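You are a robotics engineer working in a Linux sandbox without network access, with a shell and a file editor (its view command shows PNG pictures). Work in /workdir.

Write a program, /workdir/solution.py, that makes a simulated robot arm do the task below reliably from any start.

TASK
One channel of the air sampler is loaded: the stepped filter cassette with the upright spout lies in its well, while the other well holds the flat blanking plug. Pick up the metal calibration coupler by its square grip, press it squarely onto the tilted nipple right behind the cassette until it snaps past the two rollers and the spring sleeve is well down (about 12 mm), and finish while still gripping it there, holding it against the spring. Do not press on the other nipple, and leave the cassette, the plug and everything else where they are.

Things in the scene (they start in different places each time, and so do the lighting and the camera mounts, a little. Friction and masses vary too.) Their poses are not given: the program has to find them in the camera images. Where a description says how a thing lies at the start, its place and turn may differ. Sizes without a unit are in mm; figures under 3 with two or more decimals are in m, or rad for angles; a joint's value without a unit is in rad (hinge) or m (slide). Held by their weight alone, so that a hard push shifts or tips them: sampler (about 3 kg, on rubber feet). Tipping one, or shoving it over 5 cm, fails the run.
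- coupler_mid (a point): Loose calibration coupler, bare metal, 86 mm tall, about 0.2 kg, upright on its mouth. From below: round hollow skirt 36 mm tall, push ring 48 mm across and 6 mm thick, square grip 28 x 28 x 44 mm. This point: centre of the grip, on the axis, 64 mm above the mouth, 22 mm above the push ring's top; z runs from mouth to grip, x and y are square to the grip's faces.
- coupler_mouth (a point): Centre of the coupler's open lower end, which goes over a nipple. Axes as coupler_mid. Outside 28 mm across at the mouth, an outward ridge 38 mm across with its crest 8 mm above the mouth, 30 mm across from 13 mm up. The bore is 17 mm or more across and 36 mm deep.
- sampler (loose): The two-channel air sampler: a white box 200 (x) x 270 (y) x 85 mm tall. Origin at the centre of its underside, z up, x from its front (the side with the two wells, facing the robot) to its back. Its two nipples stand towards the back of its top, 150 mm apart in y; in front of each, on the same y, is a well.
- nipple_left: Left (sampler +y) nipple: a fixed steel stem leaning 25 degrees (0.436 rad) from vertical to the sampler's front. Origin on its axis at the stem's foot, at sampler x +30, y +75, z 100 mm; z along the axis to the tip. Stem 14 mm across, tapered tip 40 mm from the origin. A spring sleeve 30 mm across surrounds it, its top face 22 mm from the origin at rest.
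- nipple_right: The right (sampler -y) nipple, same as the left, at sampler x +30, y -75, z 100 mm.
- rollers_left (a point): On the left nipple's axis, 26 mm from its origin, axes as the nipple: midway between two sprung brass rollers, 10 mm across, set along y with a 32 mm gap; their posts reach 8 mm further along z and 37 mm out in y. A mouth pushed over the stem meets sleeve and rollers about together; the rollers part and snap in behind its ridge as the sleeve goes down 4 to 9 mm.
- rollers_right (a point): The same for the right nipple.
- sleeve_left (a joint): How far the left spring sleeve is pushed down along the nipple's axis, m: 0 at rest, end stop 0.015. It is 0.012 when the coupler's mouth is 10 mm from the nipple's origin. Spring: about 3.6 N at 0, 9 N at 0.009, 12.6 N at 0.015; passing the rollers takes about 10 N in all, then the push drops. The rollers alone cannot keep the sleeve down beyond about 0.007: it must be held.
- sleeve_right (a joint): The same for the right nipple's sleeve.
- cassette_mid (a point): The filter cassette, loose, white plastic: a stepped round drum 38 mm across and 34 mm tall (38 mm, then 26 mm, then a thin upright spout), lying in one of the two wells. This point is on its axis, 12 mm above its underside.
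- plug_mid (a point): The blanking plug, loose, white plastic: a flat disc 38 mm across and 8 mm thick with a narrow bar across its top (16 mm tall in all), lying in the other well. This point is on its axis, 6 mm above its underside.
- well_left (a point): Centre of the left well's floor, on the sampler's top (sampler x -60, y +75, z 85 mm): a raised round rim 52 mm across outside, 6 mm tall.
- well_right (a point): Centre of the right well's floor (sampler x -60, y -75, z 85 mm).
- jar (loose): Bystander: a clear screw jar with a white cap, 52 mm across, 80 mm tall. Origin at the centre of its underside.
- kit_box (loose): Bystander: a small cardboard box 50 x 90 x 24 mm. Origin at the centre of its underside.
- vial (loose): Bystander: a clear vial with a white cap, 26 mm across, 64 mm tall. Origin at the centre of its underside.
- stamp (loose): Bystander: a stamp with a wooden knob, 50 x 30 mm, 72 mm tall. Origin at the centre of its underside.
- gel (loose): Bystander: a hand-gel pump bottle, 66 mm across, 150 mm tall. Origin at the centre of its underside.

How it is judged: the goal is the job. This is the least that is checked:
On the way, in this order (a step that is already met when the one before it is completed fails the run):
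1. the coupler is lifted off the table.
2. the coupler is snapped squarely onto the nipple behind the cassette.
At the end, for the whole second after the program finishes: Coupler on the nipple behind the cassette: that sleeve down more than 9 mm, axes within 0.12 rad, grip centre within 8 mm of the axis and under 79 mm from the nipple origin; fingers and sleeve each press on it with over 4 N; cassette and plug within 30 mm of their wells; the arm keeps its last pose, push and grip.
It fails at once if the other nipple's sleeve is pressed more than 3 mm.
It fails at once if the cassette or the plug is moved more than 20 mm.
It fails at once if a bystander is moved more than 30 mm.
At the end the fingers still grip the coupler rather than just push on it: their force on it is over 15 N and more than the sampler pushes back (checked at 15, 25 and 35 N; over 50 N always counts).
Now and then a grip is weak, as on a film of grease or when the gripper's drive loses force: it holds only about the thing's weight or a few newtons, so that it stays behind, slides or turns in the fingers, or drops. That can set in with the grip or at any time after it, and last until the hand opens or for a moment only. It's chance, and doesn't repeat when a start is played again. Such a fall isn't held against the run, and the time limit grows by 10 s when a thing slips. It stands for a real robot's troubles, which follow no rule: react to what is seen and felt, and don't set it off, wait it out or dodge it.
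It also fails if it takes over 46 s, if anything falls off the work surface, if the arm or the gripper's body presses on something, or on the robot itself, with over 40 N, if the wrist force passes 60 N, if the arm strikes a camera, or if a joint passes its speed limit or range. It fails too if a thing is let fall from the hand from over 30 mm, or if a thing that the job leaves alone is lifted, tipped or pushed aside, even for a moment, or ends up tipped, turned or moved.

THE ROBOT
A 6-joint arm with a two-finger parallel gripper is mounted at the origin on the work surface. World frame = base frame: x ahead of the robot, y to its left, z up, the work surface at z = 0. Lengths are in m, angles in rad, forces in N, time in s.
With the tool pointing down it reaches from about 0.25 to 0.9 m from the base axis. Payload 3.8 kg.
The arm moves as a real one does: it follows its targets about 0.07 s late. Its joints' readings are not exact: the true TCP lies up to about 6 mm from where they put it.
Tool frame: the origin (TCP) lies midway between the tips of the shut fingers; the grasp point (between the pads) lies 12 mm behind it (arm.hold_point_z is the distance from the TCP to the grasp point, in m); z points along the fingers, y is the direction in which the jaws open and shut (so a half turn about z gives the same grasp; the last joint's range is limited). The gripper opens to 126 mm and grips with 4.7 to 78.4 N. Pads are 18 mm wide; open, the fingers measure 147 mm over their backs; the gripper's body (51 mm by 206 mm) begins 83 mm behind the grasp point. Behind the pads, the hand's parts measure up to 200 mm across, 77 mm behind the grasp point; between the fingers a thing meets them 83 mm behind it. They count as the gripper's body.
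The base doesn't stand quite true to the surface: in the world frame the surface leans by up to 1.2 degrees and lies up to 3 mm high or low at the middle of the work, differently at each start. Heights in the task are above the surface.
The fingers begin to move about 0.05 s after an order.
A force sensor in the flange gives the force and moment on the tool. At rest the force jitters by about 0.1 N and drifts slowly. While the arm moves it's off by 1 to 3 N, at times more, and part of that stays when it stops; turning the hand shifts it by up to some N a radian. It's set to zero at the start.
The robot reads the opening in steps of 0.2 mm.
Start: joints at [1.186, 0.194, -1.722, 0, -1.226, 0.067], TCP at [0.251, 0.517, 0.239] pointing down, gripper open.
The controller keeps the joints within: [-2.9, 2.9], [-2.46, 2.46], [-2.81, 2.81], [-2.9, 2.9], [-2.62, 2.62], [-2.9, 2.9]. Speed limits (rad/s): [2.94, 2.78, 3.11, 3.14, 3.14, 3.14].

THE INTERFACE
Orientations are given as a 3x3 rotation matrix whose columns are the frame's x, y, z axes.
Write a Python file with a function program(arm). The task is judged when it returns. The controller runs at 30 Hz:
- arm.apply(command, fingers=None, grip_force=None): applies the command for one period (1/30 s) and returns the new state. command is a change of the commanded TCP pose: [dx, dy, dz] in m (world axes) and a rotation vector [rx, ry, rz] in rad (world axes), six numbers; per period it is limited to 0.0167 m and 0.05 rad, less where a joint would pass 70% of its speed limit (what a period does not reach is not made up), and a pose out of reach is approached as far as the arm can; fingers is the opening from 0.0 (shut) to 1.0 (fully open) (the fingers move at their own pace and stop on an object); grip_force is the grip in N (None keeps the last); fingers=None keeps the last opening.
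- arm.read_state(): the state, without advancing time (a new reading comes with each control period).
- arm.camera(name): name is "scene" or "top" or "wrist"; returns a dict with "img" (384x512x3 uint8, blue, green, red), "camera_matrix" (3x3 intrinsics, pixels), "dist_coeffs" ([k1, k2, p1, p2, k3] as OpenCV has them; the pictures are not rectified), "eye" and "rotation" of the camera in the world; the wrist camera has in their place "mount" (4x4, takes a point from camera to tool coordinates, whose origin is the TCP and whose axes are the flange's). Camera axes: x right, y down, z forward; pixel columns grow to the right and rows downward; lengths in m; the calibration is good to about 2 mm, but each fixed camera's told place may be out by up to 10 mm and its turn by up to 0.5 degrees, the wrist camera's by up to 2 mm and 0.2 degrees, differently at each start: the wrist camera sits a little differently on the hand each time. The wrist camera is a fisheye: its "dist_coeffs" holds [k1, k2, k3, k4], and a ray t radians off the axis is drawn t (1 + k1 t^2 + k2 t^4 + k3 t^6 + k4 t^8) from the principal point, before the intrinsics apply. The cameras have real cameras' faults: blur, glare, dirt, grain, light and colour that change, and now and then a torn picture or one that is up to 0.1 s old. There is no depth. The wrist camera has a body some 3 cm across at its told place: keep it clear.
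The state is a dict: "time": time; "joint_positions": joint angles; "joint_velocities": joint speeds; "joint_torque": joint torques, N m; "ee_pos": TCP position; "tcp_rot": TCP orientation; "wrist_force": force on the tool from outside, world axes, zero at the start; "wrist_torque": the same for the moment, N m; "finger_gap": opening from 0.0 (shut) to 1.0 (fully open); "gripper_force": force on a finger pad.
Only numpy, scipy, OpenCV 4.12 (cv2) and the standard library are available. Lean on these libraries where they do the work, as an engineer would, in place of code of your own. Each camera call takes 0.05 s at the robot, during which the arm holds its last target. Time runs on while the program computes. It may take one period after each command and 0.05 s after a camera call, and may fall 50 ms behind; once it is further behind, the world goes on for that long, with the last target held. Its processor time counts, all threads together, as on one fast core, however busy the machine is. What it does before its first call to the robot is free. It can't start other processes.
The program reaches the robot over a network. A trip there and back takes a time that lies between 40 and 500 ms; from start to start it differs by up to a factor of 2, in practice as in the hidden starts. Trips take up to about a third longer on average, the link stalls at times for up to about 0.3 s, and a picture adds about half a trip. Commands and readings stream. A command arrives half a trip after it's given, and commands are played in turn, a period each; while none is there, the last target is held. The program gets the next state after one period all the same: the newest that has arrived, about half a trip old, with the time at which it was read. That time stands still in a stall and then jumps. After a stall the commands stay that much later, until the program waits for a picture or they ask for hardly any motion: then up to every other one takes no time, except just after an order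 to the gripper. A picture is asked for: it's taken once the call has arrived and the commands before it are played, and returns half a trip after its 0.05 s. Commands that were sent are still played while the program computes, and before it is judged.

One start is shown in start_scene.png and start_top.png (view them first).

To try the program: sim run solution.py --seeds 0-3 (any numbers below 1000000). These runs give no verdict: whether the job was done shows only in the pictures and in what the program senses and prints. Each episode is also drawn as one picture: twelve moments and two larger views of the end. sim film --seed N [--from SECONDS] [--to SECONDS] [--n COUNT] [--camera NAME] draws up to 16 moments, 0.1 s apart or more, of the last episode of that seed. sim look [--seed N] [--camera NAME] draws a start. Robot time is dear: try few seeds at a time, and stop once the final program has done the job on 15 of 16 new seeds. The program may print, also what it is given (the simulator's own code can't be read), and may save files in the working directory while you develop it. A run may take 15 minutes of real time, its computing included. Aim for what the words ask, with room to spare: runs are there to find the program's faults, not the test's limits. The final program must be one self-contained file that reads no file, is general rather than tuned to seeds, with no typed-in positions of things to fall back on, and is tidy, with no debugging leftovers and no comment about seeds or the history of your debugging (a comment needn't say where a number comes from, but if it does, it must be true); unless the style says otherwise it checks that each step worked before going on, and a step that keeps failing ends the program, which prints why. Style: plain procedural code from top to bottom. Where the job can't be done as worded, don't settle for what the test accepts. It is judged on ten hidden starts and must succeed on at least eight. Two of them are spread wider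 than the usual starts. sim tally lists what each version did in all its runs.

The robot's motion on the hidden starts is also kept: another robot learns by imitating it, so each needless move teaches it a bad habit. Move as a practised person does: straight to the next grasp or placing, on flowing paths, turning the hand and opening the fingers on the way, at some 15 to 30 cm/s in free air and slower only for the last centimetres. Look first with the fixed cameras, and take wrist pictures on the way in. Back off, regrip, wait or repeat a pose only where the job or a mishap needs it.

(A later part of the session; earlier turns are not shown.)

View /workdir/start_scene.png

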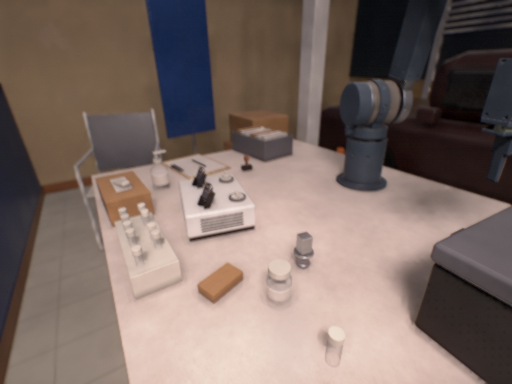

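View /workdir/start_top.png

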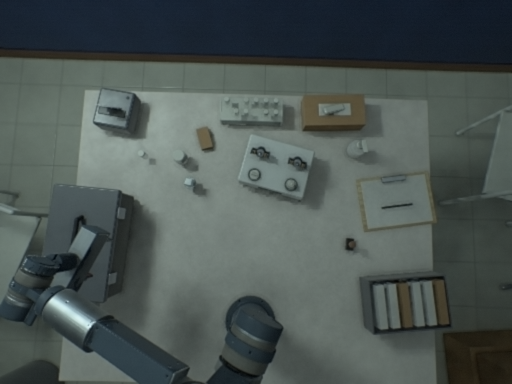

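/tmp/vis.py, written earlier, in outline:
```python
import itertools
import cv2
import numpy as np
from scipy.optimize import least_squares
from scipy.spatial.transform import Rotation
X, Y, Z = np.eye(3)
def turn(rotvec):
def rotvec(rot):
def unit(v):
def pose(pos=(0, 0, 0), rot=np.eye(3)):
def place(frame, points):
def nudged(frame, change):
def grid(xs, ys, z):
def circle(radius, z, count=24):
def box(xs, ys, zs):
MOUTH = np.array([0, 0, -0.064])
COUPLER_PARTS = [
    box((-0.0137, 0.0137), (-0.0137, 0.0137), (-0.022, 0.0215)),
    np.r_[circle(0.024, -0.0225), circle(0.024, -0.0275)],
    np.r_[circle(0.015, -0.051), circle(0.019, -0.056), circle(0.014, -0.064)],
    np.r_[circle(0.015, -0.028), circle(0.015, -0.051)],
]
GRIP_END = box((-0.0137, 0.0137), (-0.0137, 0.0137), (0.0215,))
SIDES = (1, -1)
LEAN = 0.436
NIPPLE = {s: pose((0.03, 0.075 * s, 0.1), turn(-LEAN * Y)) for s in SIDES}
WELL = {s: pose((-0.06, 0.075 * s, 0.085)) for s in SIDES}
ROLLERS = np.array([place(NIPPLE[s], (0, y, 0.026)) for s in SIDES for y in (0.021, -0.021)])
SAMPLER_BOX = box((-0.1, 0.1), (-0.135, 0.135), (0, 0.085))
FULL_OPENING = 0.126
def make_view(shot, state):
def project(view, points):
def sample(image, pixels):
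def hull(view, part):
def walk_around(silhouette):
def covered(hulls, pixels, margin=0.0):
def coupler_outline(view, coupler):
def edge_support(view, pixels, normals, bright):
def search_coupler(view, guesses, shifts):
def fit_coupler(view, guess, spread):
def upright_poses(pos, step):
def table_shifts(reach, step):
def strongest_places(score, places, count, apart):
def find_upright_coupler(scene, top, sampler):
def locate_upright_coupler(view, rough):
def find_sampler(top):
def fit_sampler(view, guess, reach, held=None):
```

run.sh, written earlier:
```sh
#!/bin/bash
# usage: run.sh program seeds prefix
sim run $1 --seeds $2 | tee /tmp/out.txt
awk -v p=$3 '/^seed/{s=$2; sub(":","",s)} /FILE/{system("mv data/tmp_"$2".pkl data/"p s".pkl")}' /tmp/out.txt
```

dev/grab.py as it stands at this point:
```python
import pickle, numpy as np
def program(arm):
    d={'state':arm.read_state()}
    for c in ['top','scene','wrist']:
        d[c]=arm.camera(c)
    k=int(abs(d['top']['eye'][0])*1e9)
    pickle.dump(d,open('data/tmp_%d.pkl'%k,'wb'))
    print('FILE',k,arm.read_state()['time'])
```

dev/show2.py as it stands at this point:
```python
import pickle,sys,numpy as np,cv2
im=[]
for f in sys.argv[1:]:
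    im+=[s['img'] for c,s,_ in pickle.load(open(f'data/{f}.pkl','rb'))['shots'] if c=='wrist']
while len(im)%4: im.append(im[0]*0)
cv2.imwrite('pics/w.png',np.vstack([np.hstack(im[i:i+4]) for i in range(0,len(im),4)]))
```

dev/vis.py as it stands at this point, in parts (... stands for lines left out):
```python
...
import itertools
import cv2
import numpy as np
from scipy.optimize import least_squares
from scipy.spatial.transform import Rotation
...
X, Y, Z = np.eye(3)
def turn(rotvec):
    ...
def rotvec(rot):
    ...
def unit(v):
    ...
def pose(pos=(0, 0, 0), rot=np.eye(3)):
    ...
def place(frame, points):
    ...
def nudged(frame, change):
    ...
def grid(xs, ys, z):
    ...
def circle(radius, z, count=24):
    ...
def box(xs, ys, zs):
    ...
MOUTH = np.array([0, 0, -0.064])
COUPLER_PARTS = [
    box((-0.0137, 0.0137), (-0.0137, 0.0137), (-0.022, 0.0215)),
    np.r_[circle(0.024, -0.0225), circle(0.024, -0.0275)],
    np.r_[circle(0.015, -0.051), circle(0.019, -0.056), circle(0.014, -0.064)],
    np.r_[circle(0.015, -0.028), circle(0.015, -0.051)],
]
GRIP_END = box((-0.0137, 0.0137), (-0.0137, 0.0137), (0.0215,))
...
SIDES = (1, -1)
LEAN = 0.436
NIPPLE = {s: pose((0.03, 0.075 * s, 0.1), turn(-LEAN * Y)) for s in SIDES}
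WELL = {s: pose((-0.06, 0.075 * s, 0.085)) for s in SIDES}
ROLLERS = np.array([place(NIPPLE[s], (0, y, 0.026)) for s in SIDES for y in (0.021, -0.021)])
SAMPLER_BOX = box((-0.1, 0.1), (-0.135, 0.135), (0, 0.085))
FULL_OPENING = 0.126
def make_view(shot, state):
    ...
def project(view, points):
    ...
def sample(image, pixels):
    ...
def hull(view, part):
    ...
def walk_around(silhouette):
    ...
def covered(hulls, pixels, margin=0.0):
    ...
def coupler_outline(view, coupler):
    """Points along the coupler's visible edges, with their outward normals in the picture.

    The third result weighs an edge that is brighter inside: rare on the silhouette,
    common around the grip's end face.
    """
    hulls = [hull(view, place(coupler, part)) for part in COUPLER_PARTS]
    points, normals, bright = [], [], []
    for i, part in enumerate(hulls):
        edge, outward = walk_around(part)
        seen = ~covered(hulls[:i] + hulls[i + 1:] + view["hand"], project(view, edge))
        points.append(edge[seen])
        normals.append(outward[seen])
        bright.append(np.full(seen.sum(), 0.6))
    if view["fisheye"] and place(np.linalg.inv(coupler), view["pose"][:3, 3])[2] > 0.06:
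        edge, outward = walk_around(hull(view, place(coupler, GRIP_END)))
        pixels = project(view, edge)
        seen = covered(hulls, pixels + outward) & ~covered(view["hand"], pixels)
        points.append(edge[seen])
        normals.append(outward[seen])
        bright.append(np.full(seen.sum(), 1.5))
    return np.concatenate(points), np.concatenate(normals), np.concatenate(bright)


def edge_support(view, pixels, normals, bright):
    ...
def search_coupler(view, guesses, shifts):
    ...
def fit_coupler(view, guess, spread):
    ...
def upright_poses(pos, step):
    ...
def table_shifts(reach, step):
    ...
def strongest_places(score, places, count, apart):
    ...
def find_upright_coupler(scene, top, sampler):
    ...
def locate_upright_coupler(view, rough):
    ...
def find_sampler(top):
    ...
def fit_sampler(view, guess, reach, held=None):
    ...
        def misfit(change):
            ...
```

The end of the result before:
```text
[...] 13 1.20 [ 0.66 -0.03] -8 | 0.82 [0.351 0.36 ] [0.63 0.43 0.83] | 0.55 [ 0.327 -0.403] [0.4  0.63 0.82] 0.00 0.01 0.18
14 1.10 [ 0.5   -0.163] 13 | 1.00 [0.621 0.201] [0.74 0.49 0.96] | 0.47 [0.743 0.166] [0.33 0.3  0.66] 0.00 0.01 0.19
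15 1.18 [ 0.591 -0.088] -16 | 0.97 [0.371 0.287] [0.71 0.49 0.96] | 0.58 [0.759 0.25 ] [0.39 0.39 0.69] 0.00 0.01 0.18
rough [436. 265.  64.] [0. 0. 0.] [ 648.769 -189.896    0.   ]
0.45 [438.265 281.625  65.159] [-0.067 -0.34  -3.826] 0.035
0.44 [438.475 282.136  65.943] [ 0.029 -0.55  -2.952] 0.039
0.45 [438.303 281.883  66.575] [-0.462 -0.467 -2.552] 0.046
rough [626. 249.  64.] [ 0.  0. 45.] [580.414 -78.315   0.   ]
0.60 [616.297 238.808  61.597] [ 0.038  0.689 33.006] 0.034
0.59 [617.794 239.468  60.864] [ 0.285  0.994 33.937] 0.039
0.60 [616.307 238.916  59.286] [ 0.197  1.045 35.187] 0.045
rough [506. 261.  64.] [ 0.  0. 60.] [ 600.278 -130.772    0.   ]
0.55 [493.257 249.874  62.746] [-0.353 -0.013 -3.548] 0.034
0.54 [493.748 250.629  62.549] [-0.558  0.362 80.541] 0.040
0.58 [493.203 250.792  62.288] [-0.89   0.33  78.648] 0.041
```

```bash
cd /workdir; sed -i 's/if view\["fisheye"\] and place/if place/' dev/vis.py
cat > dev/m1.py <<'E'
import pickle
from scipy.interpolate import BPoly
DOWN=np.diag([1.,-1,-1])
LOG=dict(shots=[],states=[],notes={})
def command(rig,target,**k):
    old=rig['target']
    rig['state']=s=rig['arm'].apply(np.r_[(target-old)[:3,3],rotvec(target[:3,:3]@old[:3,:3].T)],**k)
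    rig['target']=target; LOG['states'].append((target,s)); return s
def travel(rig,goal,via=(),speed=.28,**k):
    start=rig['target']
    path=BPoly(np.array([start[:3,3],*via,goal[:3,3]])[:,None],[0,1])(np.linspace(0,1,200))
    arc=np.r_[0,np.cumsum(np.linalg.norm(np.diff(path,axis=0),axis=1)+1e-9)]
    w=rotvec(goal[:3,:3]@start[:3,:3].T)
    n=int(30*max(arc[-1]/speed,np.linalg.norm(w)/1.1))+1
    pace=np.convolve(np.ones(n),np.hanning(15)[1:-1])
    for u in np.cumsum(pace)/pace.sum():
        command(rig,pose([np.interp(u*arc[-1],arc,c) for c in path.T],turn(u*w)@start[:3,:3]),**k)
def look(rig,c='wrist'):
    if c=='wrist':
        for _ in range(3): command(rig,rig['target'])
    sh=rig['arm'].camera(c); s=rig['arm'].read_state(); LOG['shots'].append((c,sh,s)); return make_view(sh,s)
def program(arm):
    np.set_printoptions(precision=2,suppress=True)
    s=arm.read_state(); rig=dict(arm=arm,state=s,target=pose(s['ee_pos'],s['tcp_rot']))
    top,sc=look(rig,'top'),look(rig,'scene')
    try: job(rig,top,sc)
    finally:
        k=int(abs(top['pose'][0,3])*1e9); pickle.dump(LOG,open('data/tmp_%d.pkl'%k,'wb')); print('FILE',k)
def job(rig,top,sc):
    S=find_sampler(top); C=find_upright_coupler(sc,top,S)[0][1]
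    R=turn(.9*Z)@DOWN; p=C[:3,3]+.075*Z-.01*R[:,0]
    travel(rig,pose(p,R),[np.r_[p[:2],.25]],fingers=.55)
    v=look(rig); sup,C=locate_upright_coupler(v,C); print('support',sup)
    yaw=(rotvec(C[:3,:3])[2]-.7+np.pi/4)%(np.pi/2)+.7-np.pi/4
    C=pose(C[:3,3],turn(yaw*Z)); G=C@pose(-.014*Z,DOWN)
    travel(rig,G,[G[:3,3]+.07*Z,G[:3,3]+.05*Z],speed=.16)
    for i in range(25):
        s=command(rig,G,fingers=0,grip_force=55)
        if s['gripper_force']>40: break
    print('grip',i,s['finger_gap']*126,s['gripper_force'])
    held=np.linalg.inv(pose(s['ee_pos'],s['tcp_rot']))@C; LOG['notes']['held']=held
    L=S@pose((-.125,0,.205),turn(-.2*Y)@DOWN)
    travel(rig,L,[G[:3,3]+.17*Z,G[:3,3]+.17*Z])
    v=look(rig); S,pk,e=fit_sampler(v,S,.026); print(pk,e)
    side=-1
    N=S@NIPPLE[side]
    travel(rig,N@pose((-.022,0,.118),DOWN))
    v=look(rig); S,pk,e=fit_sampler(v,S,.006); print(pk,e); N=S@NIPPLE[side]
    sup,C=fit_coupler(v,v['tool']@held,(.001,.0015,.002,.005,.01,.03)); h2=np.linalg.inv(v['tool'])@C
    print(sup,held[:3,3]*1e3,h2[:3,3]*1e3); held=pose(h2[:3,3],DOWN)
    T=lambda z:N@pose(z*Z-MOUTH)@np.linalg.inv(held)
    travel(rig,T(.047),[T(.06)[:3,3]],speed=.1)
    for _ in range(8): command(rig,rig['target'])
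    LOG['notes'].update(N=N,held2=held,i0=len(LOG['states']))
    f0=rig['state']['wrist_force']; z=.047
    while z>.0:
        z-=.0003; s=command(rig,T(z))
        if np.linalg.norm(s['wrist_force']-f0)>19: break
    for _ in range(10): z+=.0004; command(rig,T(z))
    for _ in range(20): command(rig,T(z))
    look(rig)
E
cat dev/vis.py dev/m1.py > dev/p2.py; dev/run.sh dev/p2.py 0-3 b; python3 dev/show2.py b0 b1 b2 b3
cat > dev/force.py <<'E'
import pickle,sys; sys.path.insert(0,'dev')
from vis import *
ims=[]
for f in sys.argv[1:]:
    L=pickle.load(open(f'data/{f}.pkl','rb')); n=L['notes']
    im=np.full((400,600,3),255,np.uint8); ims.append(im); cv2.putText(im,f,(250,20),0,.6,(0,0,0))
    if 'N' not in n: continue
    Ni=np.linalg.inv(n['N']); st=L['states'][n['i0']:]
    m=np.array([place(Ni@pose(s['ee_pos'],s['tcp_rot'])@n['held2'],MOUTH) for _,s in st])*1e3
    F=np.array([s['wrist_force'] for _,s in st])@n['N'][:3,:3]; F-=F[:8].mean(0)
    P=lambda z,y:np.c_[(50-z)*12,300-y*10].astype(np.int32)
    for z in range(0,51,5): cv2.line(im,((50-z)*12,0),((50-z)*12,400),(220,)*3); cv2.putText(im,str(z),((50-z)*12,395),0,.4,(0,0,0))
    for y in range(-5,30,5): cv2.line(im,(0,300-y*10),(600,300-y*10),(220,)*3); cv2.putText(im,str(y),(0,300-y*10),0,.4,(0,0,0))
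    for y,c in ((F[:,0],(0,0,255)),(F[:,1],(0,160,0)),(F[:,2],(255,0,0)),(m[:,0]+20,(180,120,255)),(m[:,1]+20,(120,220,120))): cv2.polylines(im,[P(m[:,2],y)],False,c,1,cv2.LINE_AA)
w=2 if len(ims)<=4 else 3
while len(ims)%w: ims.append(ims[0]*0)
cv2.imwrite('pics/f.png',np.vstack([np.hstack(ims[i:i+w]) for i in range(0,len(ims),w)]))
E
python3 dev/force.py b0 b1 b2 b3
```

View /workdir/pics/w.png

View /workdir/pics/f.png

```text
seed 0: ran (16.15 s, 0.29 s of it while the program computed)
  peaks (forces smoothed over 0.04 s; joint_speed as a share of its limit): {'wrist_N': 38.01, 'joint_speed': 0.36}
  printed:
    support 0.5033938772025904
    grip 10 27.77772669625872 54.92008030414581
    [0.28 0.27 0.25 0.26] [-0.37  0.19  0.51 -0.2  -0.38 -0.16  0.24  0.17]
    [0.2  0.18 0.24 0.24] [-0.12  0.59  0.35 -0.74 -0.64  0.12  0.45  0.05]
    0.48655558533772947 [ -0.12   0.57 -13.54] [ -1.45   0.21 -15.01]
    FILE 347888183
seed 1: ran (16.82 s, 0.28 s of it while the program computed)
  peaks (forces smoothed over 0.04 s; joint_speed as a share of its limit): {'wrist_N': 26.73, 'joint_speed': 0.26}
  printed:
    support 0.6277898624622738
    grip 10 27.77772669625872 54.36544770745968
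    [0.28 0.27 0.29 0.35] [-0.24  0.01  0.28 -0.01 -0.21 -0.07  0.17  0.06]
    [0.28 0.29 0.28 0.33] [-0.06  0.68  0.2  -0.87 -0.36  0.17  0.23  0.04]
    0.6636814562615763 [  0.34   0.06 -13.9 ] [  0.93  -1.25 -10.56]
    FILE 349389663
seed 2: ran (16.4 s, 0.3 s of it while the program computed)
  peaks (forces smoothed over 0.04 s; joint_speed as a share of its limit): {'wrist_N': 16.61, 'joint_speed': 0.3}
  printed:
    support 0.6543118993670626
    grip 10 27.77772669625872 54.95841443538666
    [0.31 0.31 0.31 0.31] [-0.18  0.26  0.28 -0.26 -0.43 -0.22  0.35  0.23]
    [0.27 0.28 0.32 0.32] [-0.06  0.4   0.22 -0.53 -0.44  0.18  0.3  -0.03]
    0.5660431792556669 [ -0.9   -0.41 -13.34] [ -1.51   0.83 -11.98]
    FILE 334643218
seed 3: ran (16.73 s, 0.29 s of it while the program computed)
  peaks (forces smoothed over 0.04 s; joint_speed as a share of its limit): {'wrist_N': 34.93, 'joint_speed': 0.23}
  printed:
    support 0.6038882799165358
    grip 10 27.77772669625872 54.57027920202222
    [0.37 0.36 0.35 0.35] [-0.26  0.16  0.37 -0.13 -0.44 -0.27  0.34  0.24]
    [0.36 0.34 0.38 0.35] [-0.07  0.52  0.29 -0.7  -0.54  0.25  0.36 -0.06]
    0.4855226633562843 [  0.2    0.51 -14.61] [ -0.14   0.15 -13.49]
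    FILE 323008517
seed 0 drawn, picture: /workdir/pics/film_23_0.png
seed 1 drawn, picture: /workdir/pics/film_23_1.png
seed 2 drawn, picture: /workdir/pics/film_23_2.png
seed 3 drawn, picture: /workdir/pics/film_23_3.png
4 run
```

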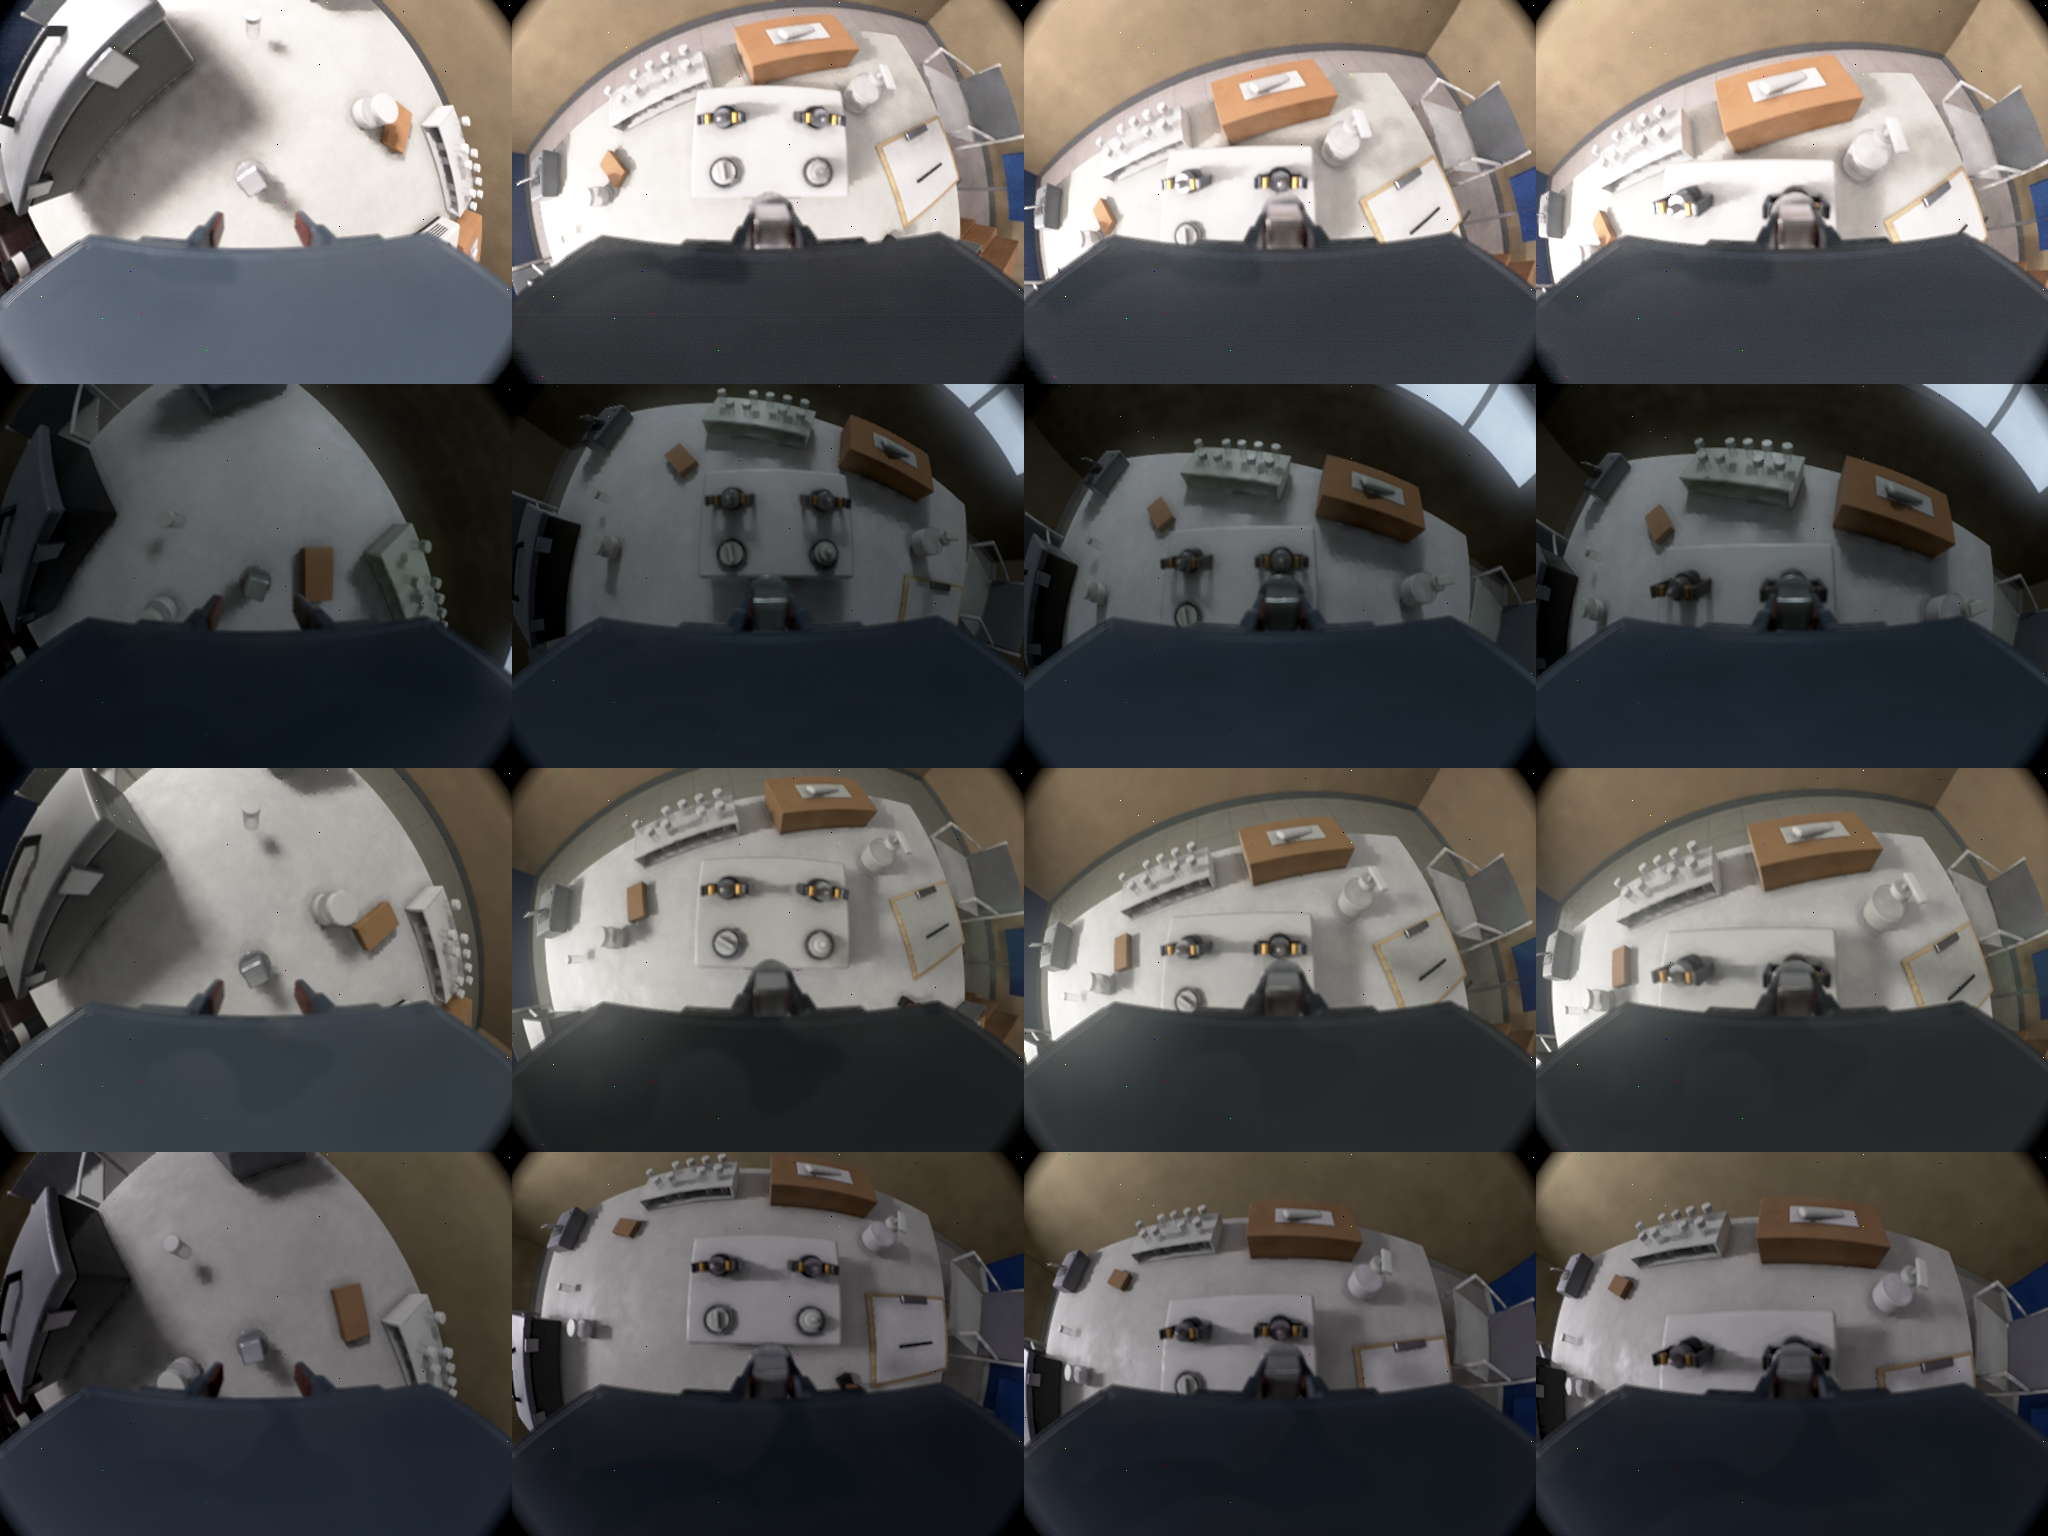

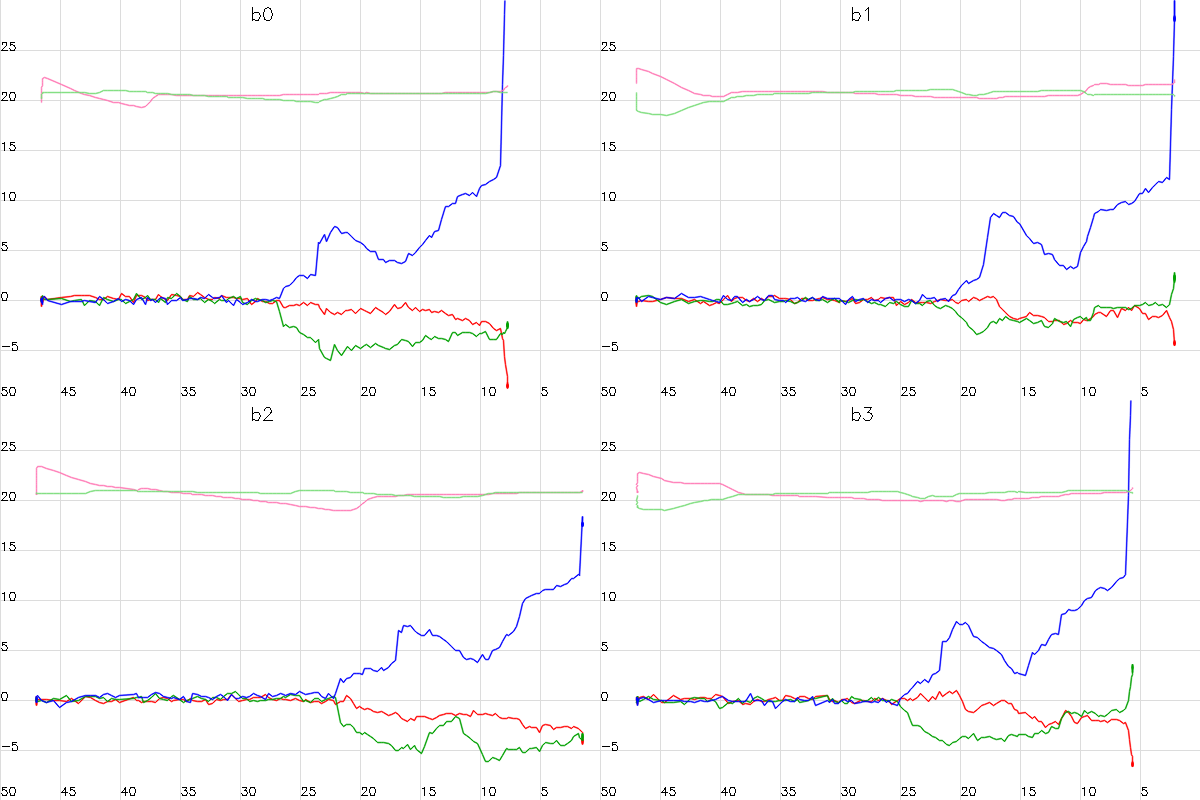

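```bash
cd /workdir; cat > dev/t4.py <<'E'
import pickle,sys; sys.path.insert(0,'dev')
from vis import *
np.set_printoptions(precision=1,suppress=True,linewidth=200)
def draw(v,pts,c,h=40,f=6):
    c=project(v,c).astype(int); a=cv2.getRectSubPix(v['image'],(2*h+1,2*h+1),tuple(map(float,c)))
    a=cv2.resize(((a/np.percentile(a,99)).clip(0,1)**.7*255).astype(np.uint8),None,fx=f,fy=f,interpolation=cv2.INTER_CUBIC)
    for p in (project(v,pts)-c+h+.5)*f-.5: cv2.circle(a,tuple(np.round(p).astype(int).tolist()),1,(0,0,255),-1)
    return a
rows=[];pl=[]
for i in range(4):
    L=pickle.load(open(f'data/b{i}.pkl','rb')); n=L['notes']; Ni=np.linalg.inv(n['N'])
    st=L['states'][n['i0']-60:]
    m=np.array([place(Ni@pose(s['ee_pos'],s['tcp_rot'])@n['held2'],MOUTH) for _,s in st])*1e3
    c=np.array([place(Ni@t@n['held2'],MOUTH) for t,s in st])*1e3
    F=np.array([s['wrist_force'] for _,s in st])@n['N'][:3,:3]
    im=np.full((450,900,3),255,np.uint8); pl.append(im)
    for y in range(-5,40,5): cv2.line(im,(0,380-y*10),(900,380-y*10),(220,)*3)
    for y,col in ((m[:,0],(0,0,255)),(c[:,0],(150,150,255)),(m[:,1],(0,160,0)),(m[:,2],(255,0,0)),(c[:,2],(255,170,170)),(F[:,2],(0,0,0))): cv2.polylines(im,[np.c_[np.arange(len(y))*3.5,380-y*10].astype(np.int32)],False,col,1,cv2.LINE_AA)
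    r=[]
    for _,sh,s in L['shots'][3:]:
        v=make_view(sh,s); sup,C=fit_coupler(v,v['tool']@n['held'],(.001,.0015,.002,.005,.01,.03)); h=np.linalg.inv(v['tool'])@C
        print(i,'%.2f'%sup,h[:3,3]*1e3,np.degrees(rotvec(h[:3,:3]@np.diag([1,-1,-1.]))),np.degrees(rotvec(n['held'][:3,:3]@np.diag([1,-1,-1.]))))
        r.append(draw(v,coupler_outline(v,C)[0],place(C,-.02*Z),36,6))
    rows.append(np.vstack(r))
    if i==0: print([(round(s['finger_gap']*126,1),round(s['gripper_force'])) for _,s in L['states'][:130:2]])
cv2.imwrite('pics/z1.png',np.hstack(rows)); cv2.imwrite('pics/f.png',np.vstack([np.hstack(pl[:2]),np.hstack(pl[2:])]))
E
python3 dev/t4.py
```

View /workdir/pics/z1.png

View /workdir/pics/f.png

```text
0 0.64 [ -1.5  -0.1 -14.3] [-0.  -0.4  1.3] [-0.  -0.  -0.1]
0 0.49 [ -1.5   0.2 -15. ] [-0.   0.1  1. ] [-0.  -0.  -0.1]
0 0.51 [  0.3   0.4 -16.5] [ 0.1  2.4 -0.1] [-0.  -0.  -0.1]
[(126.0, 0), (126.0, 0), (121.2, 0), (108.7, 0), (103.5, 0), (77.9, 0), (72.4, 0), (70.0, 0), (69.6, 0), (69.3, 0), (69.3, 0), (69.3, 0), (69.3, 0), (69.3, 0), (69.3, 0), (69.3, 0), (69.3, 0), (69.3, 0), (69.3, 0), (69.3, 0), (69.3, 0), (69.3, 0), (69.3, 0), (69.3, 0), (69.3, 0), (69.3, 0), (69.3, 0), (69.3, 0), (69.3, 0), (69.3, 0), (69.3, 0), (69.3, 0), (69.3, 0), (69.3, 0), (69.3, 0), (69.3, 0), (69.3, 0), (69.3, 0), (69.3, 0), (69.3, 0), (69.3, 0), (69.3, 0), (69.3, 0), (69.3, 0), (69.3, 0), (69.3, 0), (69.3, 0), (69.3, 0), (68.9, 0), (60.1, 0), (46.8, 0), (30.2, 0), (27.8, 55), (27.8, 55), (27.8, 55), (27.8, 55), (27.8, 55), (27.8, 55), (27.8, 55), (27.8, 55), (27.8, 55), (27.8, 55), (27.8, 55), (27.8, 55), (27.8, 55)]
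1 0.50 [  1.7  -2.2 -12.2] [ 0.  -0.4 -0.3] [-0. -0. -0.]
1 0.66 [  0.9  -1.2 -10.6] [ 0.  -1.3 -0.6] [-0. -0. -0.]
1 0.46 [  1.5   0.2 -12.3] [-0.  -1.  -0.4] [-0. -0. -0.]
2 0.72 [ -1.8   0.5 -15.1] [-0.   0.7 -0.1] [-0.  -0.1  0. ]
2 0.57 [ -1.5   0.8 -12. ] [-0.  -0.8 -0. ] [-0.  -0.1  0. ]
2 0.45 [ -0.   -0.3 -13.5] [ 0.   1.5 -0.4] [-0.  -0.1  0. ]
3 0.47 [  0.2   0.1 -15.3] [-0.1  0.6  0.2] [-0.1  0.   0. ]
3 0.49 [ -0.1   0.1 -13.5] [-0.  -0.1 -0.5] [-0.1  0.   0. ]
3 0.43 [  0.1  -0.7 -15.5] [-0.  -0.6 -0.6] [-0.1  0.   0. ]
```

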